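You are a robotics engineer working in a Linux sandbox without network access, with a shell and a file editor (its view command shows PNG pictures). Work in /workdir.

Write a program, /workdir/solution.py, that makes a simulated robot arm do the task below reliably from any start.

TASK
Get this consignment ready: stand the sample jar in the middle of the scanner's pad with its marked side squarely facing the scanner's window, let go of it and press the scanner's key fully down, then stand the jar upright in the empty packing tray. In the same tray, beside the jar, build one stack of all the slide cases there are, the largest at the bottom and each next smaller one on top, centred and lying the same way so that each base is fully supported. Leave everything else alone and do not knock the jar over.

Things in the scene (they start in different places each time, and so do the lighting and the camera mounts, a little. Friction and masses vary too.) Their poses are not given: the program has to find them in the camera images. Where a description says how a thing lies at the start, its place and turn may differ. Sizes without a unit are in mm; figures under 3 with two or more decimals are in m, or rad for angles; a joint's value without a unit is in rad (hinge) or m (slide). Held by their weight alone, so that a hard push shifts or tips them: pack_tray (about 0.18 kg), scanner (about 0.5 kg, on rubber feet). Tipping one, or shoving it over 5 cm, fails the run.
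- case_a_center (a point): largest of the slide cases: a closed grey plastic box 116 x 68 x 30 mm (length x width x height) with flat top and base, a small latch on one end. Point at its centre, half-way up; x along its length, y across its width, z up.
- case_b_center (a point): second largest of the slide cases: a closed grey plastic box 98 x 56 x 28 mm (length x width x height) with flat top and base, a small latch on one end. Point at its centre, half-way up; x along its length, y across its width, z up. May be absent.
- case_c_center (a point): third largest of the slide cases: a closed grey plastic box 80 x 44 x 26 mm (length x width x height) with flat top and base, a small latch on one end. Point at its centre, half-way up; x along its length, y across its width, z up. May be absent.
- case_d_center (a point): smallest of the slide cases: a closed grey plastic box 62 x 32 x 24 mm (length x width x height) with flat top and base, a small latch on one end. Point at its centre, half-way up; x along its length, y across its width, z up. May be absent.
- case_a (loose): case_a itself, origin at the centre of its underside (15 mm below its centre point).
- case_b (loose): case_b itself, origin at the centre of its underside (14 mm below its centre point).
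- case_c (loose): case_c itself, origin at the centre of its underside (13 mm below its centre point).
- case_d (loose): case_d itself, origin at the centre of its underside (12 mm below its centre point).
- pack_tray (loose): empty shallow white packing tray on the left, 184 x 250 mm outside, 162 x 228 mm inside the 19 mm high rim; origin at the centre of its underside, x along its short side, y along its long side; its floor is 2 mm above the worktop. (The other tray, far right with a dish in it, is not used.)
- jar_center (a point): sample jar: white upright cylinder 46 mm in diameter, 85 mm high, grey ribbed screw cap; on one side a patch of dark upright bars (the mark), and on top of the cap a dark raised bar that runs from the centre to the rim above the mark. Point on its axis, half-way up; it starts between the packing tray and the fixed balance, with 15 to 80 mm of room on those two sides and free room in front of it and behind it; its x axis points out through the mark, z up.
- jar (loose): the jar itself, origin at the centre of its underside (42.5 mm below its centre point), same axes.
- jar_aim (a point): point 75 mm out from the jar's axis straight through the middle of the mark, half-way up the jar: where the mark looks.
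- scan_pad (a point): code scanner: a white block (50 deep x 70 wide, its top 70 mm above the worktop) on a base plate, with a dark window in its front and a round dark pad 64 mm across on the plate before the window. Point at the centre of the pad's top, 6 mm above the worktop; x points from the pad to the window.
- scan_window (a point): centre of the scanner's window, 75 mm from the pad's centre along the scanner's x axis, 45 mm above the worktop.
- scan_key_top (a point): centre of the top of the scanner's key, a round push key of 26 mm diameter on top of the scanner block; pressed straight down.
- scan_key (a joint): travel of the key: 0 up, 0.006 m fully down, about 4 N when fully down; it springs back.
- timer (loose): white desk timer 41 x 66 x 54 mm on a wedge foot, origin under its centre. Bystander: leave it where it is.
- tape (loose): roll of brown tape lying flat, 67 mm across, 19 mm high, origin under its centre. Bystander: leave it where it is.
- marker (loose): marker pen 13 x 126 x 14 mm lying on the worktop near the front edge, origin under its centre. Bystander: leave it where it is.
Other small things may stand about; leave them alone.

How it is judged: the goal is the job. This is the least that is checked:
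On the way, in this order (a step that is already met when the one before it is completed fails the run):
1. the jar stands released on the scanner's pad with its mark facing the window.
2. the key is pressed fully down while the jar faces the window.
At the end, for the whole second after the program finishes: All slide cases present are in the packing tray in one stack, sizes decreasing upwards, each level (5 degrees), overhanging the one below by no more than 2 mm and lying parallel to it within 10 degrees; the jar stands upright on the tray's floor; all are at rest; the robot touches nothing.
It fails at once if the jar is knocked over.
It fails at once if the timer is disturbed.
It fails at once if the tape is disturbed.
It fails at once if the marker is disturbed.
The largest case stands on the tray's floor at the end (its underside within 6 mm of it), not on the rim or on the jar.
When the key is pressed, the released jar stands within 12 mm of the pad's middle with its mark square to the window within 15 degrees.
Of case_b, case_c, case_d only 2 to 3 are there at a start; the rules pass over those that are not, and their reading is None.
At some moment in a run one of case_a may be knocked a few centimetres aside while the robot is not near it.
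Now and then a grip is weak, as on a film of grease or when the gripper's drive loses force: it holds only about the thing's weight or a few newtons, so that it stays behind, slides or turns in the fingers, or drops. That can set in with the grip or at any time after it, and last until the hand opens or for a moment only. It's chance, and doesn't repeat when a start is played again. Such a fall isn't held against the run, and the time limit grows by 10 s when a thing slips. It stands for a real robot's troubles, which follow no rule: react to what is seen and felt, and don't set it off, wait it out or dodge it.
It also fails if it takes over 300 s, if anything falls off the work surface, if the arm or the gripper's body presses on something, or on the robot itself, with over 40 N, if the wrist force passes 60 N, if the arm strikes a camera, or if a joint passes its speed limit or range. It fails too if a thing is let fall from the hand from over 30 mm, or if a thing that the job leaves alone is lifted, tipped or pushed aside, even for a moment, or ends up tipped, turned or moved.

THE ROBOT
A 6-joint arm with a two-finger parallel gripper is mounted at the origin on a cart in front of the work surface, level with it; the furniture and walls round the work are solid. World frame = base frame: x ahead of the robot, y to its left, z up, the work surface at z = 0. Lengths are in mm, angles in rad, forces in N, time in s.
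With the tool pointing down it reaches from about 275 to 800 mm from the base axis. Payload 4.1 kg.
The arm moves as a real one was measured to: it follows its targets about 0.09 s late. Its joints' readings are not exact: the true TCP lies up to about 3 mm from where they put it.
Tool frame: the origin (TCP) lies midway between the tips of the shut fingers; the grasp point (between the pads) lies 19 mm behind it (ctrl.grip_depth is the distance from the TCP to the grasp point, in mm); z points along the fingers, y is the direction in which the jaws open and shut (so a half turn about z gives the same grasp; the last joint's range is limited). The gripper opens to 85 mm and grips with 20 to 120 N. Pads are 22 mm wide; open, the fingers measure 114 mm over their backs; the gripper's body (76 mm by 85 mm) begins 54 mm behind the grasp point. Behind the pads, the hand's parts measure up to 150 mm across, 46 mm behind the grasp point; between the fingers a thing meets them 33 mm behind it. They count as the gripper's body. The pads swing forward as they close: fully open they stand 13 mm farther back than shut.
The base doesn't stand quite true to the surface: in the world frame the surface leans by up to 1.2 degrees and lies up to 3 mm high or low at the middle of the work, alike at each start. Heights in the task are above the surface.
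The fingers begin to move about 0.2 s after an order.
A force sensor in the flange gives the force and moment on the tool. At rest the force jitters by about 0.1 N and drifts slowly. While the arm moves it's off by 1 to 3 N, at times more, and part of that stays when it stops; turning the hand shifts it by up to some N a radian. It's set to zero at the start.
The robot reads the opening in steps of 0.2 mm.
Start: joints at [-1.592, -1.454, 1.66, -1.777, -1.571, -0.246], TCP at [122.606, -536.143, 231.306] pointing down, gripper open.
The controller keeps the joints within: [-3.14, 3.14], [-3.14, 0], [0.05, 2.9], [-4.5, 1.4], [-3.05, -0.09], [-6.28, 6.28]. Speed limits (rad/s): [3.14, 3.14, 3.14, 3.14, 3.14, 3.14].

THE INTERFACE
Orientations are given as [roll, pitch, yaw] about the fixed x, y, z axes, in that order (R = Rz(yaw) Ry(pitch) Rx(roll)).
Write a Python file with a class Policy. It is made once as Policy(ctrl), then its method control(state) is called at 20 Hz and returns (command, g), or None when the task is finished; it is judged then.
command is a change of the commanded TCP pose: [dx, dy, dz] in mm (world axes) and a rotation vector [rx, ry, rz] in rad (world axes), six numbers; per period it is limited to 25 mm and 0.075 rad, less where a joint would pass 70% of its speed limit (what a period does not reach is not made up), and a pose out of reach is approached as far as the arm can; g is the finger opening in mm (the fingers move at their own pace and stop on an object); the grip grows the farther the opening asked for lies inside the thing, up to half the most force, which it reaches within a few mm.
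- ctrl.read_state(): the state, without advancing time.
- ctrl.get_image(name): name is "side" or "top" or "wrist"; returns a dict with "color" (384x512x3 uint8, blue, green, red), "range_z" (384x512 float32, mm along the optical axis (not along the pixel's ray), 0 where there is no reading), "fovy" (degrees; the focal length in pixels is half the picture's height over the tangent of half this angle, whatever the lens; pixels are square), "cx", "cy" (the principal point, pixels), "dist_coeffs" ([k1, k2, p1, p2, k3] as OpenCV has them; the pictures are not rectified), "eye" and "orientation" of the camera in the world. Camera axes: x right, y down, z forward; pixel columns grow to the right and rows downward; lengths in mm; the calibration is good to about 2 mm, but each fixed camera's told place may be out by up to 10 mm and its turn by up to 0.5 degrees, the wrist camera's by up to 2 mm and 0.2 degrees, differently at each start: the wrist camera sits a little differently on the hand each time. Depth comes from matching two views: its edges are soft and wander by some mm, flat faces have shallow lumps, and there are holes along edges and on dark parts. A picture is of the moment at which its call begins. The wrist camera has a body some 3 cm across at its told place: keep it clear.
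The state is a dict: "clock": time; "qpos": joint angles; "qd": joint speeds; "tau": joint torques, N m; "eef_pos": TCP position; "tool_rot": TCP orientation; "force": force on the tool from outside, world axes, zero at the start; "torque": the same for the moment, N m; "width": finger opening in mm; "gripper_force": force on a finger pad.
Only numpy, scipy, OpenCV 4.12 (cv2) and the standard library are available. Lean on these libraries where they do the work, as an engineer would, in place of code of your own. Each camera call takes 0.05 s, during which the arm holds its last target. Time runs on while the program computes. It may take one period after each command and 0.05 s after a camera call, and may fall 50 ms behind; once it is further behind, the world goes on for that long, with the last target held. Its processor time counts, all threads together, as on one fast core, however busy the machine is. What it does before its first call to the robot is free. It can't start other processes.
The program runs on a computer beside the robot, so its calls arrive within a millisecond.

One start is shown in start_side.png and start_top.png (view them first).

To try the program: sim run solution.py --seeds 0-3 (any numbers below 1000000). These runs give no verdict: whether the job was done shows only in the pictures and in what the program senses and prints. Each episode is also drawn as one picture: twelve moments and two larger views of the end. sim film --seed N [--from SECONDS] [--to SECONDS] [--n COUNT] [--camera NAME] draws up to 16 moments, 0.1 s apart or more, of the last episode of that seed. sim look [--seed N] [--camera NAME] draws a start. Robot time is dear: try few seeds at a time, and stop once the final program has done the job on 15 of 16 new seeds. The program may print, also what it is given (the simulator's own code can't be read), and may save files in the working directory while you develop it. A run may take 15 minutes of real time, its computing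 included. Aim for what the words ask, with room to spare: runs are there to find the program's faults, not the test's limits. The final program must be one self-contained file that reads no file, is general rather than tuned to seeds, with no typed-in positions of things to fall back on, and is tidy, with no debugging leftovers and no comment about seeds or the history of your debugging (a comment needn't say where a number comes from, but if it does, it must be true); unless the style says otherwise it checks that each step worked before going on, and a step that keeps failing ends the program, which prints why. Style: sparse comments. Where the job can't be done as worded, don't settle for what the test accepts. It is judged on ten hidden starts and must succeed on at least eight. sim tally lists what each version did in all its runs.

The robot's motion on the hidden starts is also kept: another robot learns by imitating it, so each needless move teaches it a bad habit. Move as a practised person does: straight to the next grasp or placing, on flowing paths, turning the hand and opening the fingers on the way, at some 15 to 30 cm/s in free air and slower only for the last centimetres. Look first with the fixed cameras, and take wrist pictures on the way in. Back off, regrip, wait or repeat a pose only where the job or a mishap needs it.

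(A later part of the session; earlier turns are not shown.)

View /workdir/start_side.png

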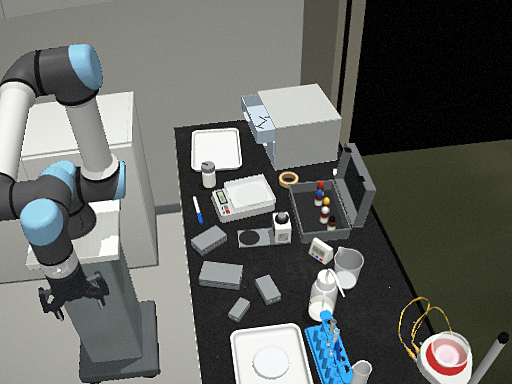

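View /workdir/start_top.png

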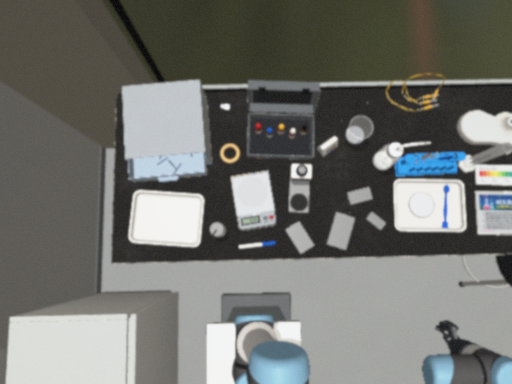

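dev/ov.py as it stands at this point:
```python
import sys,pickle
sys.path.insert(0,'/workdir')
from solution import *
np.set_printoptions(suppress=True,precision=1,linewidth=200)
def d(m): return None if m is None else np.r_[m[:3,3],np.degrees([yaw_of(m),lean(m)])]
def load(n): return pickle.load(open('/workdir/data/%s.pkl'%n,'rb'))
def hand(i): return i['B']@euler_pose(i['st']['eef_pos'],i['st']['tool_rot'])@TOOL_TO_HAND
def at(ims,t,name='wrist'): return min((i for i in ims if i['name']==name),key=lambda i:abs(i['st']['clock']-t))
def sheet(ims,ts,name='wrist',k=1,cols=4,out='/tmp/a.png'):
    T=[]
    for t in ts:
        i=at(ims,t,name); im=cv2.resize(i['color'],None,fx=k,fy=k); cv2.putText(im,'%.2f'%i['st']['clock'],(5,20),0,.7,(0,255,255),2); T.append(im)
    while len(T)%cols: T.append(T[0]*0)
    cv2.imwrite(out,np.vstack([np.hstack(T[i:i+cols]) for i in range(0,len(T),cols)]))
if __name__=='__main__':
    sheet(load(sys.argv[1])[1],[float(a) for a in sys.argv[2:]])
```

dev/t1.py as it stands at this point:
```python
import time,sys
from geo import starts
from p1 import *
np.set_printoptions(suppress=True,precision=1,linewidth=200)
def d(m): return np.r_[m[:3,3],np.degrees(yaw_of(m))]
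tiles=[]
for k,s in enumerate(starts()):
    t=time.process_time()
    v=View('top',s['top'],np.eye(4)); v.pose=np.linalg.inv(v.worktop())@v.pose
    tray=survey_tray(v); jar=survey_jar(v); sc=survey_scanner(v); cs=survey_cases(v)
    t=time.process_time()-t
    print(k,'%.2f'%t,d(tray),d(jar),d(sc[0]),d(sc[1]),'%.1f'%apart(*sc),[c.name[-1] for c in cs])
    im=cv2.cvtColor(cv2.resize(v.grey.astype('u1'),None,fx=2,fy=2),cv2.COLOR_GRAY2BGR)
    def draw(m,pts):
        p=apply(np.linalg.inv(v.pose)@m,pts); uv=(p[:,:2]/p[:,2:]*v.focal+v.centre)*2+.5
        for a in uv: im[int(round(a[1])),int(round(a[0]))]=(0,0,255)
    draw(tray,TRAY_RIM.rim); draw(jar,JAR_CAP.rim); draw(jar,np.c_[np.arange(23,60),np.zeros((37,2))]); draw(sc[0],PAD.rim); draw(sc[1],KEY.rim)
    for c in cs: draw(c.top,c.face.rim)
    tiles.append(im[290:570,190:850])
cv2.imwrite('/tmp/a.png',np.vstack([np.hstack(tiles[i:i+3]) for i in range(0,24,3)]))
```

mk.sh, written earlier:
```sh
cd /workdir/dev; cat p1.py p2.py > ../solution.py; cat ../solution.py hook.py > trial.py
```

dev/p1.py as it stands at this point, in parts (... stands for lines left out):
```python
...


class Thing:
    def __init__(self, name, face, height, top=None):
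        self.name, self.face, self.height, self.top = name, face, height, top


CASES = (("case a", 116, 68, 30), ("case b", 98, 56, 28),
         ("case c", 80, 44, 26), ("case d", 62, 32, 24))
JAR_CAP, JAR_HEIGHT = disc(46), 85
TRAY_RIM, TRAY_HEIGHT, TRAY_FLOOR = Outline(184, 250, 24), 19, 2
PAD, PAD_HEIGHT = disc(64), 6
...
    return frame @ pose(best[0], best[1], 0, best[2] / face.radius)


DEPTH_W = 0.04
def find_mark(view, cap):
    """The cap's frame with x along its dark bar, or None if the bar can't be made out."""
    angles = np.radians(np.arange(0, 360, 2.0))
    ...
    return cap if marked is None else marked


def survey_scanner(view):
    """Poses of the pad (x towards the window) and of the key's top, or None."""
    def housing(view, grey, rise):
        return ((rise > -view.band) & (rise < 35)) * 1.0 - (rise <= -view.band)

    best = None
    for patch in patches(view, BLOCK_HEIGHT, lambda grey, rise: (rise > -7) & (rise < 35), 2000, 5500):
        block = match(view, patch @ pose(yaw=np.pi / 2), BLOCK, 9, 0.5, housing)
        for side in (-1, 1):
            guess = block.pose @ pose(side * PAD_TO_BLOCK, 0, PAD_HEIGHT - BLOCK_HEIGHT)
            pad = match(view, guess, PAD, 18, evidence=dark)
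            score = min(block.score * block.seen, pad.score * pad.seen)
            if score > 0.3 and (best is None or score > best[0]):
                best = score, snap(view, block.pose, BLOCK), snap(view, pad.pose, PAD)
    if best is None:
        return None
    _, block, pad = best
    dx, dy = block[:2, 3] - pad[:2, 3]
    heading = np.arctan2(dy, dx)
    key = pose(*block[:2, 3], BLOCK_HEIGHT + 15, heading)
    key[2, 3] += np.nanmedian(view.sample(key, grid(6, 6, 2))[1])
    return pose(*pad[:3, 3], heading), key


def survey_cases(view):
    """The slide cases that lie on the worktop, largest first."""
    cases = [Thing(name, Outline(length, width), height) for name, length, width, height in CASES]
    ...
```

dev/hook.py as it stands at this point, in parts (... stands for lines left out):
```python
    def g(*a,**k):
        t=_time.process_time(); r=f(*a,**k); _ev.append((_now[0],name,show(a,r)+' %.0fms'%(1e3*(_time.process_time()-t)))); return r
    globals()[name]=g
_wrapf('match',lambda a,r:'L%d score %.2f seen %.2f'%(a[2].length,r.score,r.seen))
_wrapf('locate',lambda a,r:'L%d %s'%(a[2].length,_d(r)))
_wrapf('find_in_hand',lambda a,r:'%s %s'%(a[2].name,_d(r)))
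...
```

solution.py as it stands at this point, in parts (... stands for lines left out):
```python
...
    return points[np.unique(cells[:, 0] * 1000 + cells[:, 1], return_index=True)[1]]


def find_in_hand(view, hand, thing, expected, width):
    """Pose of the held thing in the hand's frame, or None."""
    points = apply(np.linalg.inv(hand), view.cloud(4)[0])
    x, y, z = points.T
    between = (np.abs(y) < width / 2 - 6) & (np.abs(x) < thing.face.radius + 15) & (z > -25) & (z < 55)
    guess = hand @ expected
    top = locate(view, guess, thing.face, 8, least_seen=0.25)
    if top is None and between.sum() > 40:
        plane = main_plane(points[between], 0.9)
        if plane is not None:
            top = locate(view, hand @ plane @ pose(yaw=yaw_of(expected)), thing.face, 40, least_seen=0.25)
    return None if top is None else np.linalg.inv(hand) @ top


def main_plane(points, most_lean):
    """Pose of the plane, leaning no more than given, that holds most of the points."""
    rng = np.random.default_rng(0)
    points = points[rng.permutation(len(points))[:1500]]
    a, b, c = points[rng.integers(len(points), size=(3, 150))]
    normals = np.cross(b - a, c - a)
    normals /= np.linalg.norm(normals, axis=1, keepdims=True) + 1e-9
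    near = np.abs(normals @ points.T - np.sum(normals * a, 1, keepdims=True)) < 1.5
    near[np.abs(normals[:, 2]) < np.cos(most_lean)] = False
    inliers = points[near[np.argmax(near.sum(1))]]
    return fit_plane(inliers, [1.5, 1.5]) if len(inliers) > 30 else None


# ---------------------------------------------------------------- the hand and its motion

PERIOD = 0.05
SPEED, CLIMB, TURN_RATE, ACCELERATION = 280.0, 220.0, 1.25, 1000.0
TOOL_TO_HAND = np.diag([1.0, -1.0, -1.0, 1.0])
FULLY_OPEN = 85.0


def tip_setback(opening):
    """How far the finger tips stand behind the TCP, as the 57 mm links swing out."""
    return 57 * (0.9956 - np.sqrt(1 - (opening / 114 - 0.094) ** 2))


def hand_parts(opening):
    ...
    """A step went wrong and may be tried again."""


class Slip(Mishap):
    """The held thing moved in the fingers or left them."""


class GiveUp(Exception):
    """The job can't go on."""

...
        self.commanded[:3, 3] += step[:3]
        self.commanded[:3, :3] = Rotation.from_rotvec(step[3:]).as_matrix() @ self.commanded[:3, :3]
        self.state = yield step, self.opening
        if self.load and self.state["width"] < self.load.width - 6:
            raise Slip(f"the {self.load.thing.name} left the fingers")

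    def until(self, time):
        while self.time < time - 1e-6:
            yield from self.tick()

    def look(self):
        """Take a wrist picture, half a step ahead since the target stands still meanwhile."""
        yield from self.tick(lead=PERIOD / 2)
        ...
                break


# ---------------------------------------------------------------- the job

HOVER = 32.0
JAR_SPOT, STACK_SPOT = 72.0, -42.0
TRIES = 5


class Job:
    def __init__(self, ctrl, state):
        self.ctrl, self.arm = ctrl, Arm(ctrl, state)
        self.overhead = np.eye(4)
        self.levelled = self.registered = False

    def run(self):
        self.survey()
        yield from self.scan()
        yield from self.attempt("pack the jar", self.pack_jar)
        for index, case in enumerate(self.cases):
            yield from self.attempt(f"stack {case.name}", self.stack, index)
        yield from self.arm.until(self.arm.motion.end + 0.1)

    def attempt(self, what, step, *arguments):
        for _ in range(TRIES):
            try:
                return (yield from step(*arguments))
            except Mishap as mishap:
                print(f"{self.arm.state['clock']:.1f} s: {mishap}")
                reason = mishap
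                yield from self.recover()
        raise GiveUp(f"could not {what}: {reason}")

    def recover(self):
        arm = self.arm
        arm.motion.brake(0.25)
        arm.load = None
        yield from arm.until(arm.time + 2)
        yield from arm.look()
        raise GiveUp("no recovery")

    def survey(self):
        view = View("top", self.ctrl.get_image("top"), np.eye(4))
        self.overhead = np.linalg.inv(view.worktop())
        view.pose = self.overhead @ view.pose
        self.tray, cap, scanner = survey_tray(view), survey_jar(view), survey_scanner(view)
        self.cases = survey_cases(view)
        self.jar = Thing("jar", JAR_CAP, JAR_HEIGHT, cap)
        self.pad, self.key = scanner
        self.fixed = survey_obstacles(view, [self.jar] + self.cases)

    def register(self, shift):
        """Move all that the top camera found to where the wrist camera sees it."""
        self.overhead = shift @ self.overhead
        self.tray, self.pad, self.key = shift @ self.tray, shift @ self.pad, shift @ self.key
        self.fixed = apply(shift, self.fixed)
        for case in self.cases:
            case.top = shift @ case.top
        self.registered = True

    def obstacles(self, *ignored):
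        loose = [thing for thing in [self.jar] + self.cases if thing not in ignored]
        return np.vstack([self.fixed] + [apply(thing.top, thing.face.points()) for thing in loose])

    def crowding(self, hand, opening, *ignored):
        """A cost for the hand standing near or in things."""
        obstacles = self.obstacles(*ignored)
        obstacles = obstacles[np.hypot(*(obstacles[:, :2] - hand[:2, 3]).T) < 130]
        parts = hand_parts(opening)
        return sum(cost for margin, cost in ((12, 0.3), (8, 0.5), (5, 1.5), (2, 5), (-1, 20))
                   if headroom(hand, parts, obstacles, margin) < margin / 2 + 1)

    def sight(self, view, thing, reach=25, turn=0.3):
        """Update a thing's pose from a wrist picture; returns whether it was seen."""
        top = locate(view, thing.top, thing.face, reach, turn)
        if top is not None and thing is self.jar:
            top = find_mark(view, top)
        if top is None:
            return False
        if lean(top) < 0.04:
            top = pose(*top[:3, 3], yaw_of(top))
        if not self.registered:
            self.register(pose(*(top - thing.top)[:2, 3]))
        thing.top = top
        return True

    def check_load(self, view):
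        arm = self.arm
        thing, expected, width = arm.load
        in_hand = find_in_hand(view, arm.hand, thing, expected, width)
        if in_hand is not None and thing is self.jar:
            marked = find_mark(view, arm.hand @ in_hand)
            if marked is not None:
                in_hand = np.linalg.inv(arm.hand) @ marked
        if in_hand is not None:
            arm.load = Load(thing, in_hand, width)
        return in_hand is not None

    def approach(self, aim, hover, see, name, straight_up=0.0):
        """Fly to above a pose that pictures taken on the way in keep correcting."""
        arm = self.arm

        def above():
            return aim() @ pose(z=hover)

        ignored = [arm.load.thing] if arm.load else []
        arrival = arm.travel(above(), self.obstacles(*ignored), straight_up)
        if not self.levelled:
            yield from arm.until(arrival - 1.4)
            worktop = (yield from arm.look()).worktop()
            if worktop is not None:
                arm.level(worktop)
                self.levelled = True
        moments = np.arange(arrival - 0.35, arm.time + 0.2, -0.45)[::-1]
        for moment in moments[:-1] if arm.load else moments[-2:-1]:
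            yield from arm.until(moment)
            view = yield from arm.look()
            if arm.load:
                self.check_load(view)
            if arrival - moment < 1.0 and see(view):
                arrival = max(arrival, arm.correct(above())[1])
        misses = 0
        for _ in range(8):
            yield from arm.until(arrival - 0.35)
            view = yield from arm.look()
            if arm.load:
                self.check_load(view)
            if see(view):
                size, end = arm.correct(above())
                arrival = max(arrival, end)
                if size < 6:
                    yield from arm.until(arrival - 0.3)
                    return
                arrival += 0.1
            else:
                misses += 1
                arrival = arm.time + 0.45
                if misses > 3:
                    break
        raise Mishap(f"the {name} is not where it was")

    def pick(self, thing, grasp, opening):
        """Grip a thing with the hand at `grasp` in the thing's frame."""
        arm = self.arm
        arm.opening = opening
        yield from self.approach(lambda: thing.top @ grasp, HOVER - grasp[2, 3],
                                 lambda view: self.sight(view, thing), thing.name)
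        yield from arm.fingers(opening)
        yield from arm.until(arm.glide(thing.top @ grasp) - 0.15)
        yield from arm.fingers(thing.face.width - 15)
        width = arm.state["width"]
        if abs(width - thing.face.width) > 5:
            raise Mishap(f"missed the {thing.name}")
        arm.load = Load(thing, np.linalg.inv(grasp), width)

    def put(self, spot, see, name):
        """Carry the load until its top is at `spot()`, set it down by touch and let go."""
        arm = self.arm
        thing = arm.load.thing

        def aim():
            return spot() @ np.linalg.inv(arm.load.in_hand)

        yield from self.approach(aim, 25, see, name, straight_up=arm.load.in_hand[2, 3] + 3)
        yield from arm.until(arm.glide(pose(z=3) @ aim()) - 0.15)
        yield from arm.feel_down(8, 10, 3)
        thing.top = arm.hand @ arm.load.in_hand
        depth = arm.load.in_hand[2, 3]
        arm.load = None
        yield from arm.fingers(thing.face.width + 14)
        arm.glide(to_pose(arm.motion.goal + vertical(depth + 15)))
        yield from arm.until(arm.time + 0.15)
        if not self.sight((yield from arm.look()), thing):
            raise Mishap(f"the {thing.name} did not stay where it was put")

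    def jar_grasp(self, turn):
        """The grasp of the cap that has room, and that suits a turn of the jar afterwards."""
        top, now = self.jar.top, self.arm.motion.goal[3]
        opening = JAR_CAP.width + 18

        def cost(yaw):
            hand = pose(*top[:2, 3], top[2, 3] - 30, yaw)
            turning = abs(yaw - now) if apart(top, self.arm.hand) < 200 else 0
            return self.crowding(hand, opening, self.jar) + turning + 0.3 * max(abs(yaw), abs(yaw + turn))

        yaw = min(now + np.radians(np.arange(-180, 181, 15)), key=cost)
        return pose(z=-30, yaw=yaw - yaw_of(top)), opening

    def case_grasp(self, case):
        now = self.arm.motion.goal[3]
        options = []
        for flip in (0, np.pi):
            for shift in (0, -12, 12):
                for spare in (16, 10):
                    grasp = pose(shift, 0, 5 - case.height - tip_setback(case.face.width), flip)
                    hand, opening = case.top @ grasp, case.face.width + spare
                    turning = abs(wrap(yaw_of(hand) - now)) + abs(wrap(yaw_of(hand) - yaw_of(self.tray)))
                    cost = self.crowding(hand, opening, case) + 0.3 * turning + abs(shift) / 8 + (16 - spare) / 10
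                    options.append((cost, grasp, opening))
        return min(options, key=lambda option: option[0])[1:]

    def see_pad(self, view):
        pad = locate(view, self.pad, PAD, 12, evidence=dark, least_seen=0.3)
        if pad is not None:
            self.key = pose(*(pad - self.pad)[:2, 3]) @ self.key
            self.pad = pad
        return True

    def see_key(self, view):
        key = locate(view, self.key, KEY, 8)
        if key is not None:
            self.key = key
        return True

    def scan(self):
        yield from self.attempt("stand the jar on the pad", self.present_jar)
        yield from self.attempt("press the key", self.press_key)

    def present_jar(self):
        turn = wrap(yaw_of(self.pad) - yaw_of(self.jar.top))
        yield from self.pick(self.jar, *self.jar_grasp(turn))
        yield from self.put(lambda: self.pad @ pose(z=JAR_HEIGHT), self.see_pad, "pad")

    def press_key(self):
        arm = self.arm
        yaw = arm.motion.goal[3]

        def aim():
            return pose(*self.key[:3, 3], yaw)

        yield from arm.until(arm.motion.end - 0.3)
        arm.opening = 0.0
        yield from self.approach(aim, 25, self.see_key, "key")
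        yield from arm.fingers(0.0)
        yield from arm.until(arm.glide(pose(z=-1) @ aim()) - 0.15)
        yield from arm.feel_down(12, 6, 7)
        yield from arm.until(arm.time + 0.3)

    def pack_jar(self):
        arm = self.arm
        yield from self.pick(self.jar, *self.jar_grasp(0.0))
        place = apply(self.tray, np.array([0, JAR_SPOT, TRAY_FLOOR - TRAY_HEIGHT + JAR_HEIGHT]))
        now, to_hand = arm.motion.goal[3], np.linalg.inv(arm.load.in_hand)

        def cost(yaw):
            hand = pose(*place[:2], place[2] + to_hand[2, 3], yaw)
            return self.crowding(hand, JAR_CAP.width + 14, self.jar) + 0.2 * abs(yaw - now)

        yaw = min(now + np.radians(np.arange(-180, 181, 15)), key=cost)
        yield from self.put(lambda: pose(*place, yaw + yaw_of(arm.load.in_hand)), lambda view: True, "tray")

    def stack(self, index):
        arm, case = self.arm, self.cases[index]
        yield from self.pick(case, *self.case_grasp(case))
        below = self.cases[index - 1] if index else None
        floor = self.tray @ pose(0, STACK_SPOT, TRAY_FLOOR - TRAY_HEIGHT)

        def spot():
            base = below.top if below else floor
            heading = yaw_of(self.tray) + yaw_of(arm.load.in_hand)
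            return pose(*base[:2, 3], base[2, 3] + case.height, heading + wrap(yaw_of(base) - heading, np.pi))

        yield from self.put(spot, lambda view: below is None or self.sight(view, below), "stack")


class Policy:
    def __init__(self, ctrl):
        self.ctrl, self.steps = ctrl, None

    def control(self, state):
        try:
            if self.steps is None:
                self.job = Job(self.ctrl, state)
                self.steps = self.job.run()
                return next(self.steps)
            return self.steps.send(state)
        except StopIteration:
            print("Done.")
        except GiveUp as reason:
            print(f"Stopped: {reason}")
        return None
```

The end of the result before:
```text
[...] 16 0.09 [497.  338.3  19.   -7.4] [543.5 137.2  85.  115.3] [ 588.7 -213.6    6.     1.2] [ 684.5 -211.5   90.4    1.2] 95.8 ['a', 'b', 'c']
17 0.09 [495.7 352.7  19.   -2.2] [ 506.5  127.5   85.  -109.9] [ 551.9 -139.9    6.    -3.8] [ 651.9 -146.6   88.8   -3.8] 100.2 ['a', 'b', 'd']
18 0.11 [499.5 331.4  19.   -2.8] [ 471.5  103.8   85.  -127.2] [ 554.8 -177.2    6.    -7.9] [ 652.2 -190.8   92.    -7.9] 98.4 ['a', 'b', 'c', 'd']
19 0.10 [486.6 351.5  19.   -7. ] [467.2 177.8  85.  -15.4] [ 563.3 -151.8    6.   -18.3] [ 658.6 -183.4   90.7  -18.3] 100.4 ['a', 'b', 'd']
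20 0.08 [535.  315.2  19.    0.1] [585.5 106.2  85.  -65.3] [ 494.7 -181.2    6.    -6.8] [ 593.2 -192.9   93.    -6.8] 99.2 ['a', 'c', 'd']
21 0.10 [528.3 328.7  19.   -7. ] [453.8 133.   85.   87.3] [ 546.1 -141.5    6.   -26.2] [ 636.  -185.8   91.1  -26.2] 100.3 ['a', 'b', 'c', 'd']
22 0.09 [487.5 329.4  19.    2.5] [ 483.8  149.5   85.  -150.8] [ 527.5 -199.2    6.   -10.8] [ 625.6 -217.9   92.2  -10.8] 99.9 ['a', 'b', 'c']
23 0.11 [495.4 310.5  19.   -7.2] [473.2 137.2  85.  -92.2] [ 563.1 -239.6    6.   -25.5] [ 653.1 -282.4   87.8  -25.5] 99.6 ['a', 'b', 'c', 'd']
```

```bash
cd /workdir/dev; python3 - <<'E'
from ov import *
log,ims,ev=load('r1949093357')
out=[]
for t,z in ((12.78,4),(12.78,70),(8.58,93)):
    i=at(ims,t); v=View('wrist',i,i['B'])
    f=pose(542.2,-182.8,z,np.radians(-18.3))@pose(45,0,0)
    g,r=v.sample(f,grid(95,55,.25))
    im=cv2.cvtColor(np.clip(g*1.5,0,255).astype('u1'),cv2.COLOR_GRAY2BGR)
    c=cv2.applyColorMap(np.clip(np.nan_to_num(r)*(20 if z<10 else 4)+128,0,255).astype('u1'),cv2.COLORMAP_TURBO)
    for a in (im,c):
        a[220::40,::4]=(0,0,255); a[220::-40,::4]=(0,0,255); a[::4,200::40]=(0,0,255); a[::4,200::-40]=(0,0,255); a[220]=(0,255,0); a[:,200]=(0,255,0)
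    out.append(np.hstack([im,c]))
cv2.imwrite('/tmp/a.png',np.vstack(out))
E
```

View /tmp/a.png

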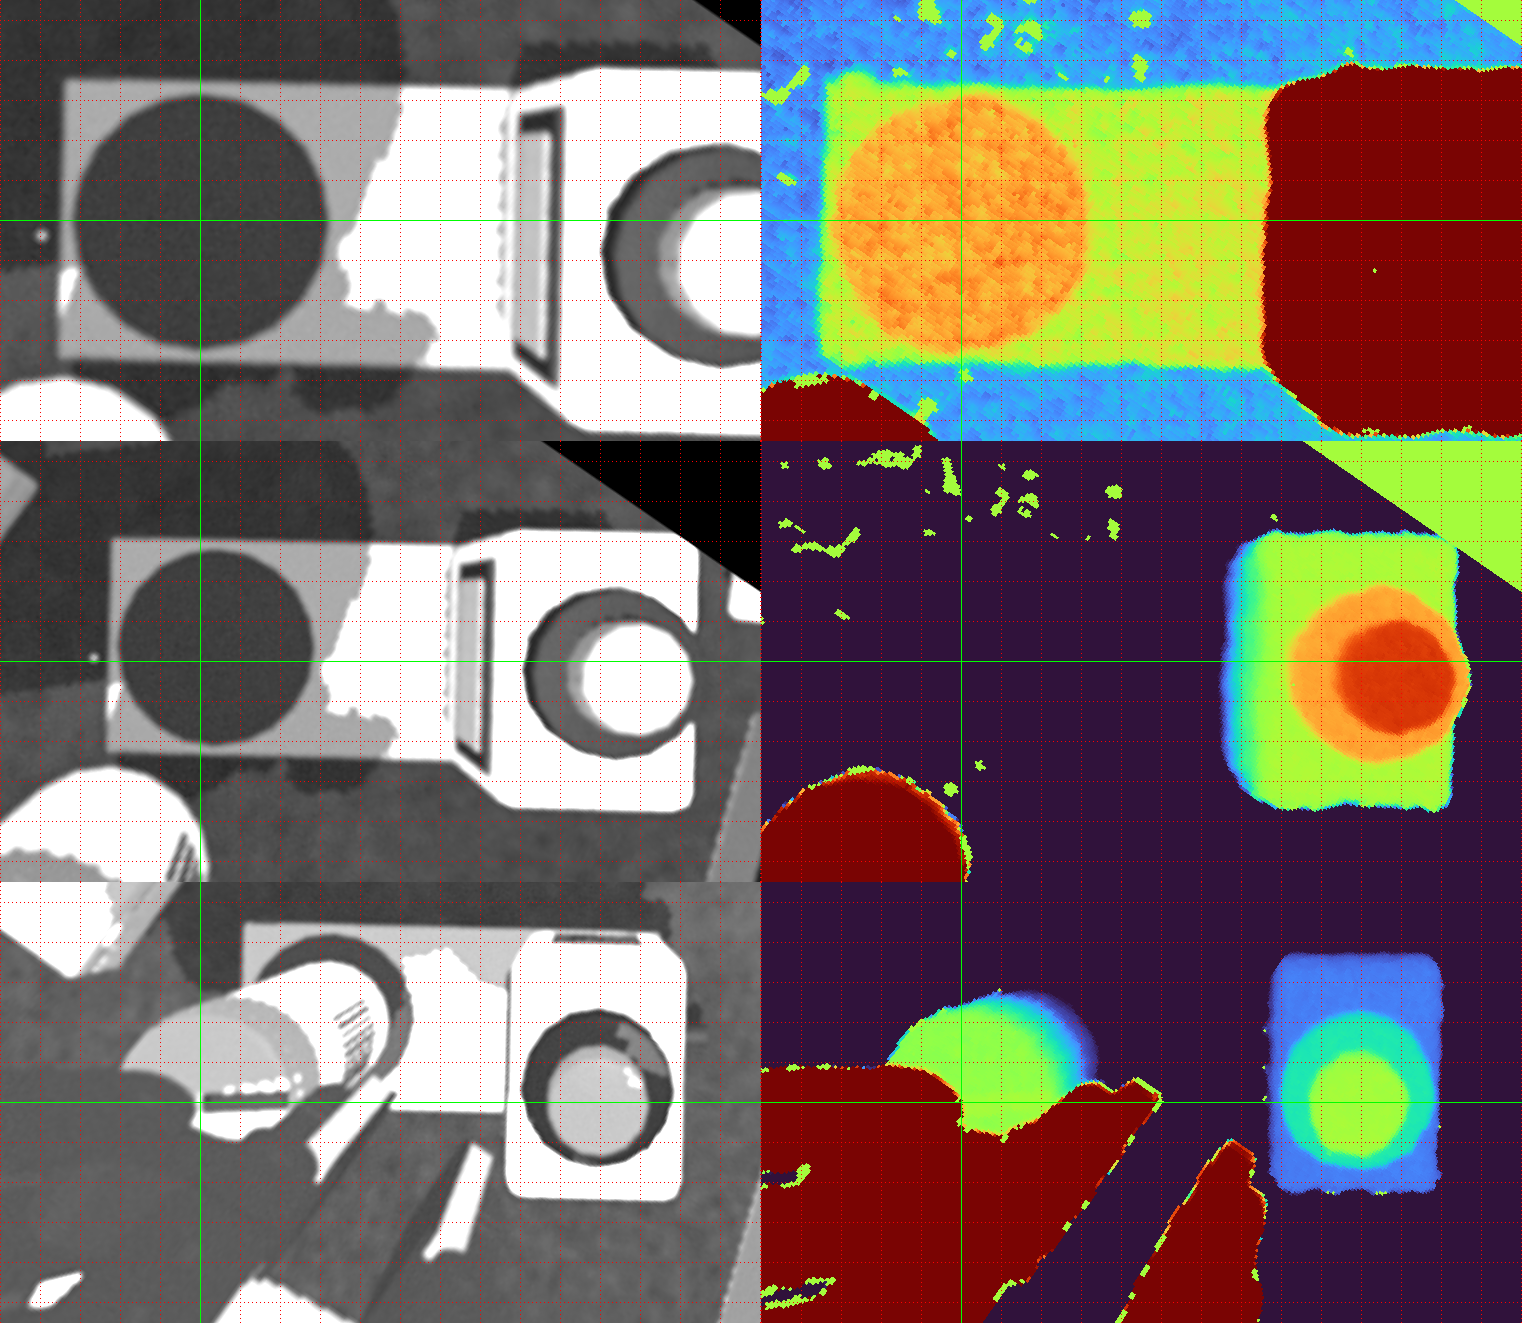

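```bash
cd /workdir/dev; python3 - <<'E'
s=open('p1.py').read()
s=s.replace("* DEPTH_W","* 0.12").replace("DEPTH_W = 0.04\n","")
a=s.index("def survey_scanner("); b=s.index("def survey_cases")
s=s[:a]+'''def survey_scanner(view):
    """Poses of the pad (x towards the window) and of the key's top, or None."""
    def housing(view, grey, rise):
        return ((rise > -view.band) & (rise < 35)) * 1.0 - (rise <= -view.band)

    cells = grid(48, 44, 2.0) + [10, 0, 0]
    plate = (np.abs(cells[..., 1]) < BLOCK.width / 2) & (cells[..., 0] > -35) & (PAD.distance(cells) > 0)
    found = []
    for patch in patches(view, BLOCK_HEIGHT, lambda grey, rise: (rise > -7) & (rise < 35), 2000, 5500):
        fit = match(view, patch @ pose(yaw=np.pi / 2), BLOCK, 9, 0.8, housing)
        if fit.score < 0.5:
            continue
        block = snap(view, fit.pose, BLOCK)
        for turn in np.add.outer([0, np.pi], np.arange(-0.4, 0.4, 0.01)).ravel():
            pad = block @ pose(yaw=turn) @ pose(-PAD_TO_BLOCK, 0, PAD_HEIGHT - BLOCK_HEIGHT)
            found.append((np.corrcoef(view.sample(pad, cells)[0].ravel(), plate.ravel())[0, 1], pad))
    likeness, pad = max(found, key=lambda entry: entry[0], default=(0, None))
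    if likeness < 0.45:
        return None
    return pad, on_surface(view, pad @ pose(PAD_TO_BLOCK, 0, BLOCK_HEIGHT + 15))


'''+s[b:]
s=s.replace('''def snap(''','''def on_surface(view, frame):
    """Raise or lower a frame to what is seen at its middle."""
    rise = view.sample(frame, grid(6, 6, 2))[1]
    near = np.abs(rise) < 15
    return frame @ pose(z=np.median(rise[near])) if near.any() else frame


def snap(''')
open('p1.py','w').write(s)

s=open('p2.py').read()
a=s.index("def find_in_hand("); b=s.index("def main_plane")
s=s[:a]+'''def find_in_hand(view, hand, thing, expected, width):
    """Pose of the held thing in the hand's frame, or None."""
    top = locate(view, hand @ expected, thing.face, 8, least_seen=0.45, height=thing.height)
    if top is None:
        points = apply(np.linalg.inv(hand), view.cloud(3)[0])
        x, y, z = points.T
        between = (np.abs(y) < width / 2 - 6) & (np.abs(x) < thing.face.radius + 15) & (z > -25) & (z < 55)
        plane = main_plane(points[between], 1.0)
        if plane is not None:
            guess = hand @ plane @ pose(yaw=yaw_of(expected))
            top = locate(view, guess, thing.face, 40, least_seen=0.3, height=thing.height)
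    return None if top is None else np.linalg.inv(hand) @ top


def strange_points(view, obstacles, hand):
    """The largest clump of points that belongs neither to a known thing nor to the robot."""
    points = view.cloud(3 if view.cell < 3 else 1)[0]
    in_hand = apply(np.linalg.inv(hand), points)
    robot = (in_hand[:, 2] > -8) & (np.hypot(*in_hand[:, :2].T) < 100)
    keep = (points[:, 2] > 2 * view.band - 3) & (points[:, 2] < 150) & (points[:, 0] > 250) & ~robot
    points = points[keep & (np.hypot(*points[:, :2].T) < REACH)]

    def cells(p):
        return tuple(np.clip(np.rint(p[:, :2] / 5).astype(int) + [0, 200], 0, 399).T)

    known = np.zeros((400, 400), np.float32)
    np.maximum.at(known, cells(obstacles), obstacles[:, 2])
    known = cv2.dilate(known, np.ones((5, 5), np.uint8))
    points = points[points[:, 2] > known[cells(points)] + 9]
    mask = np.zeros((400, 400), np.uint8)
    mask[cells(points)] = 1
    mask = cv2.morphologyEx(mask, cv2.MORPH_OPEN, np.ones((2, 2), np.uint8))
    count, labels, stats, _ = cv2.connectedComponentsWithStats(mask)
    if count < 2:
        return points[:0]
    return points[labels[cells(points)] == 1 + np.argmax(stats[1:, cv2.CC_STAT_AREA])]


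'''+s[b:]
s=s.replace('''    rng = np.random.default_rng(0)
''','''    if len(points) < 40:
        return None
    rng = np.random.default_rng(0)
''')
s=s.replace('''        if self.load and self.state["width"] < self.load.width - 6:
            raise Slip(f"the {self.load.thing.name} left the fingers")
''','''        if self.load and self.state["width"] < self.load.width - 6:
            self.lose_load()

    def lose_load(self):
        thing, in_hand, _ = self.load
        thing.top, thing.astray, self.load = self.hand @ in_hand, True, None
        raise Mishap(f"{thing.name} slipped out of the fingers")
''')
s=s.replace('''class Slip(Mishap):
    """The held thing moved in the fingers or left them."""


''','')
a=s.index("# ---------------------------------------------------------------- the job"); b=s.index("class Policy")
s=s[:a]+'''# ---------------------------------------------------------------- the job

HOVER = 32.0
JAR_GRIP = 30.0
JAR_SPOT, STACK_SPOT = 72.0, -42.0
TRIES = 5


class Job:
    def __init__(self, ctrl, state):
        self.ctrl, self.arm = ctrl, Arm(ctrl, state)
        self.overhead = np.eye(4)
        self.levelled = self.registered = False

    def run(self):
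        self.survey()
        yield from self.attempt("stand the jar on the pad", self.present_jar)
        yield from self.attempt("press the key", self.press_key)
        yield from self.attempt("pack the jar", self.pack_jar)
        for index, case in enumerate(self.cases):
            yield from self.attempt(f"stack {case.name}", self.stack, index)
        yield from self.arm.until(self.arm.motion.end + 0.1)

    def attempt(self, what, step, *arguments):
        for _ in range(TRIES):
            try:
                return (yield from step(*arguments))
            except Mishap as mishap:
                print(f"{self.arm.state['clock']:.1f} s: {mishap}")
                reason = mishap
                self.arm.motion.brake(0.25)
        raise GiveUp(f"could not {what}: {reason}")

    # ---- what is where

    def survey(self):
        view = View("top", self.ctrl.get_image("top"), np.eye(4))
        self.overhead = np.linalg.inv(view.worktop())
        view.pose = self.overhead @ view.pose
        self.tray, cap, scanner = survey_tray(view), survey_jar(view), survey_scanner(view)
        self.cases = survey_cases(view)
        self.jar = Thing("the jar", JAR_CAP, JAR_HEIGHT, cap)
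        self.pad, self.key = scanner
        self.fixed = survey_obstacles(view, [self.jar] + self.cases)

    def register(self, shift):
        """Move all that the top camera found to where the wrist camera sees it."""
        self.overhead = shift @ self.overhead
        self.tray, self.pad, self.key = shift @ self.tray, shift @ self.pad, shift @ self.key
        self.fixed = apply(shift, self.fixed)
        for case in self.cases:
            case.top = shift @ case.top
        self.registered = True

    def glance(self, waiting):
        """See with the top camera whether a case that is still to be fetched has moved."""
        for found in survey_cases(View("top", self.ctrl.get_image("top"), self.overhead)):
            for case in waiting:
                if case.name == found.name and (apart(case.top, found.top) > 8 or misaligned(case.top, found.top) > 0.15):
                    print(f"{self.arm.state['clock']:.1f} s: {case.name} has moved by {apart(case.top, found.top):.0f} mm")
                    case.top = found.top

    def obstacles(self, *ignored):
        loose = [thing for thing in [self.jar] + self.cases if thing not in ignored]
        return np.vstack([self.fixed] + [apply(thing.top, thing.face.points()) for thing in loose])

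    def crowding(self, hand, opening, *ignored):
        """A cost for the hand standing near or in things."""
        obstacles = self.obstacles(*ignored)
        obstacles = obstacles[np.hypot(*(obstacles[:, :2] - hand[:2, 3]).T) < 130]
        parts = hand_parts(opening)
        return sum(cost for margin, cost in ((12, 0.3), (8, 0.5), (5, 1.5), (2, 5), (-1, 20))
                   if headroom(hand, parts, obstacles, margin) < margin / 2 + 1)

    def sight(self, view, thing, guess=None, reach=25, turn=0.3, least_seen=0.5):
        """Update a thing's pose from a wrist picture; returns whether it was seen."""
        top = locate(view, thing.top if guess is None else guess, thing.face, reach, turn,
                     least_seen=least_seen, height=thing.height)
        if top is not None and thing is self.jar:
            top = find_mark(view, top)
        if top is None:
            return False
        if lean(top) < 0.04:
            top = pose(*top[:3, 3], yaw_of(top))
        if not self.registered:
            self.register(pose(*(top - thing.top)[:2, 3]))
        thing.top, thing.astray = top, False
        return True

    def check_load(self, view):
        """Update the held thing's pose in the hand; returns how far it has moved."""
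        arm = self.arm
        thing, expected, width = arm.load
        in_hand = find_in_hand(view, arm.hand, thing, expected, width)
        if in_hand is None:
            return 0.0
        marked = find_mark(view, arm.hand @ in_hand) if thing is self.jar else None
        if marked is not None:
            in_hand = np.linalg.inv(arm.hand) @ marked
        arm.load = Load(thing, in_hand, width)
        return np.linalg.norm((in_hand - expected)[:3, 3]) + 60 * abs(lean(in_hand) - lean(expected))

    def search(self, thing):
        """Find a thing that was dropped or knocked away."""
        arm = self.arm
        arm.opening = FULLY_OPEN
        known = self.obstacles(thing)
        where, height = thing.top[:2, 3], max(arm.motion.goal[2], 135)
        for camera in ("top", "side", None):
            arrival = arm.travel(pose(*where, height, arm.motion.goal[3]), known, straight_up=30)
            yield from arm.fingers(FULLY_OPEN)
            yield from arm.until(arrival - 0.1)
            view = yield from arm.look()
            points = strange_points(view, known, arm.hand)
            plane = main_plane(points, 0.7)
            yield from arm.tick()
            if plane is not None and self.sight(view, thing, plane, 36, np.pi / 2):
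                return
            if len(points) < 40 and camera:
                view = View(camera, self.ctrl.get_image(camera), self.overhead if camera == "top" else arm.world_to_bench)
                points = strange_points(view, known, arm.hand)
            if len(points):
                where = points[:, :2].mean(0)
            height = 190
        raise GiveUp(f"{thing.name} can't be found")

    # ---- picking and placing

    def approach(self, aim, hover, see, straight_up=0.0):
        """Fly to above a pose that pictures taken on the way in keep correcting.

        Returns whether `see` made out the goal, with the hand about to arrive if so.
        """
        arm = self.arm

        def above():
            return pose(z=hover) @ aim() if arm.load else aim() @ pose(z=hover)

        ignored = [arm.load.thing] if arm.load else []
        arrival = arm.travel(above(), self.obstacles(*ignored), straight_up)
        if not self.levelled:
            yield from arm.until(arrival - 1.4)
            worktop = (yield from arm.look()).worktop()
            if worktop is not None:
                arm.level(worktop)
                self.levelled = True
        ahead = (0.95, 0.65, 0.35) if arm.load else (0.7, 0.35)
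        moments = [arrival - lead for lead in ahead]
        if arm.load:
            moments = list(np.arange(arm.time + 0.35, moments[0] - 0.3, 0.6)) + moments
        moments = [moment for moment in moments[:-1] if moment > arm.time + 0.1] + moments[-1:]
        seen, extra = False, 0
        while moments:
            yield from arm.until(moments.pop(0))
            view = yield from arm.look()
            slid = self.check_load(view) if arm.load else 0.0
            if slid > 3:
                print(f"{arm.state['clock']:.1f} s: {arm.load.thing.name} moved in the fingers")
            now_seen = arrival - arm.time < 1.2 and see(view)
            seen = now_seen or (seen and arm.load is not None)
            size = 0.0
            if now_seen or slid > 1.5:
                size, end = arm.correct(above())
                arrival = max(arrival, end)
            if not moments and (size > 6 or not seen) and extra < 3:
                extra += 1
                moments.append(max(arrival - 0.25, arm.time + 0.2))
        yield from arm.until(arrival - 0.3)
        return seen

    def pick(self, thing, choose_grasp):
        """Grip a thing, unless it is held already."""
        arm = self.arm
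        if arm.load:
            return
        if thing.astray:
            yield from self.search(thing)
        planned = thing.top
        grasp, opening = choose_grasp()
        arm.opening = opening
        seen = yield from self.approach(lambda: thing.top @ grasp, HOVER - grasp[2, 3],
                                        lambda view: self.sight(view, thing))
        if not seen:
            thing.astray = True
            raise Mishap(f"{thing.name} is not where it was")
        yield from arm.fingers(opening)
        yield from arm.until(arm.glide(thing.top @ grasp) - 0.15)
        yield from arm.fingers(thing.face.width - 15)
        width = arm.state["width"]
        if abs(width - thing.face.width) > 5:
            thing.astray = True
            raise Mishap(f"the fingers missed {thing.name}")
        arm.load = Load(thing, np.linalg.inv(grasp), width)

    def put(self, spot, see=lambda view: True):
        """Carry the load until its top is at `spot()`, set it down by touch and let go."""
        arm = self.arm
        thing = arm.load.thing

        def aim():
            return spot() @ np.linalg.inv(arm.load.in_hand)

        if not (yield from self.approach(aim, 25, see, straight_up=arm.load.in_hand[2, 3] + 3)):
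            raise Mishap(f"the place for {thing.name} is not where it was")
        yield from arm.until(arm.glide(pose(z=3) @ aim()) - 0.15)
        yield from arm.feel_down(8, 10, 3)
        thing.top = arm.hand @ arm.load.in_hand
        depth, wanted = arm.load.in_hand[2, 3], spot()
        arm.load = None
        yield from arm.fingers(thing.face.width + 14)
        arm.glide(to_pose(arm.motion.goal + vertical(depth + 18)))
        yield from arm.until(arm.time + 0.15)
        if not self.sight((yield from arm.look()), thing):
            thing.astray = True
            raise Mishap(f"{thing.name} did not stay where it was put")
        return wanted

    def jar_grasp(self, turn):
        """The grasp of the cap that has room, and that suits a turn of the jar afterwards."""
        top, now = self.jar.top, self.arm.motion.goal[3]
        opening = JAR_CAP.width + 18
        haste = 1.0 if apart(top, self.arm.hand) < 200 else 0.0

        def cost(yaw):
            hand = pose(*top[:2, 3], top[2, 3] - JAR_GRIP, yaw)
            return self.crowding(hand, opening, self.jar) + haste * abs(yaw - now) + 0.3 * max(abs(yaw), abs(yaw + turn))

        yaw = min(now + np.radians(np.arange(-180, 181, 15)), key=cost)
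        return pose(z=-JAR_GRIP, yaw=yaw - yaw_of(top)), opening

    def case_grasp(self, case):
        now = self.arm.motion.goal[3]
        options = []
        for flip in (0, np.pi):
            for shift in (0, -12, 12):
                for spare in (16, 10):
                    grasp = pose(shift, 0, 5 - case.height - tip_setback(case.face.width), flip)
                    hand, opening = case.top @ grasp, case.face.width + spare
                    turning = abs(wrap(yaw_of(hand) - now)) + abs(wrap(yaw_of(hand) - yaw_of(self.tray)))
                    cost = self.crowding(hand, opening, case) + 0.3 * turning + abs(shift) / 8 + (16 - spare) / 10
                    options.append((cost, grasp, opening))
        return min(options, key=lambda option: option[0])[1:]

    # ---- the steps

    def present_jar(self):
        def see_pad(view):
            pad = locate(view, self.pad, PAD, 12, evidence=dark, least_seen=0.4)
            if pad is not None:
                self.key = pose(*(pad - self.pad)[:2, 3]) @ self.key
                self.pad = pad
            return True

        jar = self.jar
        yield from self.pick(jar, lambda: self.jar_grasp(wrap(yaw_of(self.pad) - yaw_of(jar.top))))
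        wanted = yield from self.put(lambda: self.pad @ pose(z=JAR_HEIGHT), see_pad)
        if apart(jar.top, wanted) > 5 or abs(wrap(yaw_of(jar.top) - yaw_of(wanted))) > 0.12:
            raise Mishap("the jar does not stand square in the middle of the pad")

    def press_key(self):
        arm = self.arm
        yaw = arm.motion.goal[3]

        def see_key(view):
            key = locate(view, on_surface(view, self.key), KEY, 8)
            if key is not None:
                self.key = key
            return key is not None

        def aim():
            return pose(*self.key[:3, 3], yaw)

        yield from arm.until(arm.motion.end - 0.3)
        arm.opening = 0.0
        if not (yield from self.approach(aim, 25, see_key)):
            raise Mishap("the key can't be made out")
        yield from arm.fingers(0.0)
        yield from arm.until(arm.glide(pose(z=-2.5) @ aim()) - 0.05)
        growth = yield from arm.feel_down(9, 8, 5)
        yield from arm.until(arm.time + 0.1)
        depth = self.key[2, 3] - arm.hand[2, 3]
        if growth < 5 or depth < KEY_TRAVEL - 2.5:
            raise Mishap(f"the key did not meet its stop ({depth:.1f} mm down)")

    def pack_jar(self):
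        arm, jar = self.arm, self.jar
        yield from self.pick(jar, lambda: self.jar_grasp(0.0))
        place = apply(self.tray, np.array([0, JAR_SPOT, TRAY_FLOOR - TRAY_HEIGHT + JAR_HEIGHT]))
        now = arm.motion.goal[3]

        def cost(yaw):
            hand = pose(*place[:2], place[2] - JAR_GRIP, yaw)
            return self.crowding(hand, JAR_CAP.width + 14, jar) + 0.2 * abs(yaw - now)

        yaw = min(now + np.radians(np.arange(-180, 181, 15)), key=cost)
        wanted = yield from self.put(lambda: pose(*place, yaw + yaw_of(arm.load.in_hand)))
        if apart(jar.top, wanted) > 8 or abs(jar.top[2, 3] - wanted[2, 3]) > 5:
            raise Mishap("the jar does not stand at its place in the tray")

    def stack(self, index):
        arm, case = self.arm, self.cases[index]
        below = self.cases[index - 1] if index else None
        floor = self.tray @ pose(0, STACK_SPOT, TRAY_FLOOR - TRAY_HEIGHT)

        def spot():
            base = below.top if below else floor
            heading = yaw_of(self.tray) + yaw_of(arm.load.in_hand)
            return pose(*base[:2, 3], base[2, 3] + case.height, heading + wrap(yaw_of(base) - heading, np.pi))

        if not arm.load and not case.astray:
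            yield from arm.tick(lead=PERIOD / 2)
            self.glance(self.cases[index:])
            yield from arm.tick()
        yield from self.pick(case, lambda: self.case_grasp(case))
        close_by = below is None or apart(below.top, arm.hand) < 150
        wanted = yield from self.put(spot, lambda view: (below and self.sight(view, below, least_seen=0.45)) or close_by)
        offset = np.abs((np.linalg.inv(wanted) @ case.top)[:3, 3])
        if np.any(offset > ((4, 3, 5) if below else (8, 8, 5))) or misaligned(case.top, wanted) > 0.06 or lean(case.top) > 0.05:
            raise Mishap(f"{case.name} does not lie true")


'''+s[b:]
open('p2.py','w').write(s)
s=open('p1.py').read()
s=s.replace("name, face, height, top\n","name, face, height, top\n        self.astray = False\n")
s=s.replace('''def grid(''','''def misaligned(a, b):
    """The angle between two things' long axes."""
    return abs(wrap(yaw_of(a) - yaw_of(b), np.pi))


def grid(''')
s=s.replace("disc(46), 85","disc(45), 85")
open('p1.py','w').write(s)
s=open('hook.py').read()
s=s.replace("_wrapf('match',lambda a,r:'L%d score %.2f seen %.2f'%(a[2].length,r.score,r.seen))","_wrapf('match',lambda a,r:'L%d score %.2f seen %.2f'%(a[2].length,r.score,r.seen))")
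s=s.replace("""            j=s.job
""","""            j=s.job
            gf=[(round(l['st']['clock'],2),l['load'],round(l['st']['gripper_force'])) for l in s.log if l['load'] and l['st']['gripper_force']<45]
            if gf: print('weak',len(gf),gf[:4],gf[-1])
""")
open('hook.py','w').write(s)
E
sh mk.sh; python3 t1.py | cut -c1-150; cd ..; time sim run dev/trial.py --seeds 0-3
```

```text
0 0.12 [500.4 327.2  19.   -8.6] [499.8 119.   85.  146. ] [ 544.5 -183.8    6.   -17. ] [ 640.1 -213.    91.7  -17. ] 100.0 ['a', 'b', 'c', 'd']
1 0.13 [488.6 328.7  19.    1.7] [449.   84.8  85.   66.1] [ 561.7 -214.5    6.    -8.1] [ 660.7 -228.5   89.    -8.1] 100.0 ['a', 'b', 'd']
2 0.13 [541.7 340.6  19.   -7.4] [524.  148.5  85.  101.3] [ 584.2 -140.6    6.   -28.7] [ 672.  -188.5   89.2  -28.7] 100.0 ['a', 'c', 'd']
3 0.12 [487.9 326.6  19.    7.9] [515.5 141.8  85.   84.1] [ 554.9 -152.6    6.    18.5] [ 649.7 -120.9   90.4   18.5] 100.0 ['a', 'b', 'c', 'd']
4 0.15 [540.8 342.6  19.   -7.5] [405.  142.   85.  118.5] [ 549.9 -240.3    6.   -12.1] [ 647.6 -261.3   89.6  -12.1] 100.0 ['a', 'c', 'd']
5 0.15 [502.3 344.2  19.   -4.1] [600.8 162.8  85.   18.9] [ 559.2 -172.4    6.   -20.9] [ 652.6 -208.1   93.5  -20.9] 100.0 ['a', 'b', 'c']
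6 0.13 [479.6 324.2  19.   -1.5] [459.  148.   85.  -84.5] [ 554.3 -224.8    6.   -14.1] [ 651.3 -249.1   88.7  -14.1] 100.0 ['a', 'b', 'd']
7 0.13 [507.5 327.2  19.   -4.5] [ 521.5  104.5   85.  -154.1] [ 570.2 -197.2    6.     8.6] [ 669.1 -182.2   88.2    8.6] 100.0 ['a', 'c', 'd']
8 0.11 [511.9 313.2  19.   -7.8] [ 542.5  118.2   85.  -142.5] [ 547.3 -188.7    6.   -13.7] [ 644.4 -212.3   89.2  -13.7] 100.0 ['a', 'b', 'c']
9 0.15 [532.5 349.6  19.   -5.6] [467.2 101.5  85.  -74.2] [ 558.9 -192.3    6.   -11.4] [ 656.9 -212.2   88.8  -11.4] 100.0 ['a', 'b', 'c', 'd']
10 0.14 [537.2 319.4  19.    4.2] [ 555.5  120.    85.  -129.8] [ 568.3 -148.4    6.     8.4] [ 667.2 -133.8   90.     8.4] 100.0 ['a', 'b', 'c', 'd']
11 0.13 [493.2 334.2  19.    5. ] [477.2 121.2  85.   76.4] [ 571.5 -195.7    6.   -10.2] [ 670.  -213.4   93.2  -10.2] 100.0 ['a', 'b', 'c', 'd']
12 0.12 [477.3 337.3  19.   -6. ] [603.  146.8  85.   27.1] [ 568.1 -146.8    6.   -16.8] [ 663.8 -175.8   89.4  -16.8] 100.0 ['a', 'b', 'c', 'd']
13 0.11 [548.2 333.8  19.    6.9] [465.  120.5  85.   37.2] [ 500.7 -254.2    6.     3.9] [ 600.5 -247.4   89.3    3.9] 100.0 ['a', 'b', 'd']
14 0.10 [548.7 330.4  19.   -3.9] [ 592.5  132.2   85.  -162.9] [ 573.6 -251.3    6.    -5.1] [ 673.2 -260.2   87.    -5.1] 100.0 ['a', 'b', 'c', 'd']
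15 0.12 [542.7 329.   19.   -7.1] [404.8 147.2  85.  109.6] [ 553.5 -167.1    6.    14.5] [ 650.3 -142.    90.    14.5] 100.0 ['a', 'c', 'd']
16 0.12 [497.  338.3  19.   -7.4] [543.5 137.2  85.  115.3] [ 584.5 -211.7    6.     0.1] [ 684.5 -211.5   90.6    0.1] 100.0 ['a', 'b', 'c']
17 0.11 [495.7 352.7  19.   -2.2] [ 506.8  127.5   85.  -111. ] [ 552.  -137.3    6.    -5.2] [ 651.6 -146.3   88.9   -5.2] 100.0 ['a', 'b', 'd']
18 0.15 [499.5 331.4  19.   -2.8] [ 472.2  104.    85.  -129.1] [ 552.9 -179.6    6.    -6.4] [ 652.2 -190.8   92.3   -6.4] 100.0 ['a', 'b', 'c', 'd']
19 0.14 [486.6 351.5  19.   -7. ] [467.2 177.5  85.  -14.3] [ 564.5 -150.2    6.   -19.5] [ 658.8 -183.6   91.   -19.5] 100.0 ['a', 'b', 'd']
20 0.12 [535.  315.2  19.    0.1] [586.2 106.5  85.  -68.9] [ 493.5 -184.6    6.    -4.8] [ 593.2 -192.9   92.4   -4.8] 100.0 ['a', 'c', 'd']
21 0.14 [528.3 328.7  19.   -7. ] [453.5 133.   85.   86.2] [ 545.6 -144.3    6.   -24.8] [ 636.4 -186.3   91.   -24.8] 100.0 ['a', 'b', 'c', 'd']
22 0.12 [487.5 329.4  19.    2.5] [ 484.   149.8   85.  -150.2] [ 528.1 -195.6    6.   -12.9] [ 625.6 -217.9   92.3  -12.9] 100.0 ['a', 'b', 'c']
23 0.12 [495.4 310.5  19.   -7.2] [473.5 137.   85.  -93.3] [ 563.8 -237.3    6.   -26.6] [ 653.2 -282.1   88.   -26.6] 100.0 ['a', 'b', 'c', 'd']
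seed 0: stopped at 48.79 s: the program stopped with an error, or used up its computing time (48.79 s, 0.14 s of it while the program computed)
  peaks (forces smoothed over 0.04 s; joint_speed as a share of its limit): {'wrist_N': 13.16, 'joint_speed': 0.39}
  printed:
    Traceback (most recent call last):
      File "/workdir/dev/trial.py", line 1085, in control
        pickle.dump((s.log,s.ctrl.ims,_ev),open('/workdir/data/%s.pkl'%name,'wb')); print('REC',name)
        ~~~~~~~~~~~^^^^^^^^^^^^^^^^^^^^^^^^^^^^^^^^^^^^^^^^^^^^^^^^^^^^^^^^^^^^^^^
    OSError: [Errno 27] File too large
    Done.
seed 1: stopped at 42.67 s: the program stopped with an error, or used up its computing time (42.67 s, 0.17 s of it while the program computed)
  peaks (forces smoothed over 0.04 s; joint_speed as a share of its limit): {'wrist_N': 15.8, 'joint_speed': 0.47}
  printed:
    Traceback (most recent call last):
      File "/workdir/dev/trial.py", line 1085, in control
        pickle.dump((s.log,s.ctrl.ims,_ev),open('/workdir/data/%s.pkl'%name,'wb')); print('REC',name)
        ~~~~~~~~~~~^^^^^^^^^^^^^^^^^^^^^^^^^^^^^^^^^^^^^^^^^^^^^^^^^^^^^^^^^^^^^^^
    OSError: [Errno 27] File too large
    Done.
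seed 2: stopped at 36.28 s: the program stopped with an error, or used up its computing time (36.28 s, 0.17 s of it while the program computed)
  peaks (forces smoothed over 0.04 s; joint_speed as a share of its limit): {'wrist_N': 13.73, 'joint_speed': 0.45}
  printed:
    Traceback (most recent call last):
      File "/workdir/dev/trial.py", line 1085, in control
        pickle.dump((s.log,s.ctrl.ims,_ev),open('/workdir/data/%s.pkl'%name,'wb')); print('REC',name)
        ~~~~~~~~~~~^^^^^^^^^^^^^^^^^^^^^^^^^^^^^^^^^^^^^^^^^^^^^^^^^^^^^^^^^^^^^^^
    OSError: [Errno 27] File too large
    5.1 s: the jar moved in the fingers
    Done.
seed 3: stopped at 39.37 s: the program stopped with an error, or used up its computing time (39.37 s, 0.17 s of it while the program computed)
  peaks (forces smoothed over 0.04 s; joint_speed as a share of its limit): {'wrist_N': 14.53, 'joint_speed': 0.31}
  printed:
    Traceback (most recent call last):
      File "/workdir/dev/trial.py", line 1085, in control
        pickle.dump((s.log,s.ctrl.ims,_ev),open('/workdir/data/%s.pkl'%name,'wb')); print('REC',name)
        ~~~~~~~~~~~^^^^^^^^^^^^^^^^^^^^^^^^^^^^^^^^^^^^^^^^^^^^^^^^^^^^^^^^^^^^^^^
    OSError: [Errno 27] File too large
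    32.9 s: case d slipped out of the fingers
    Done.
seed 0 drawn, picture: /workdir/pics/film_32_0.png
seed 1 drawn, picture: /workdir/pics/film_32_1.png
seed 2 drawn, picture: /workdir/pics/film_32_2.png
seed 3 drawn, picture: /workdir/pics/film_32_3.png
4 run

real	1m0.368s
user	0m0.017s
sys	0m0.009s
```

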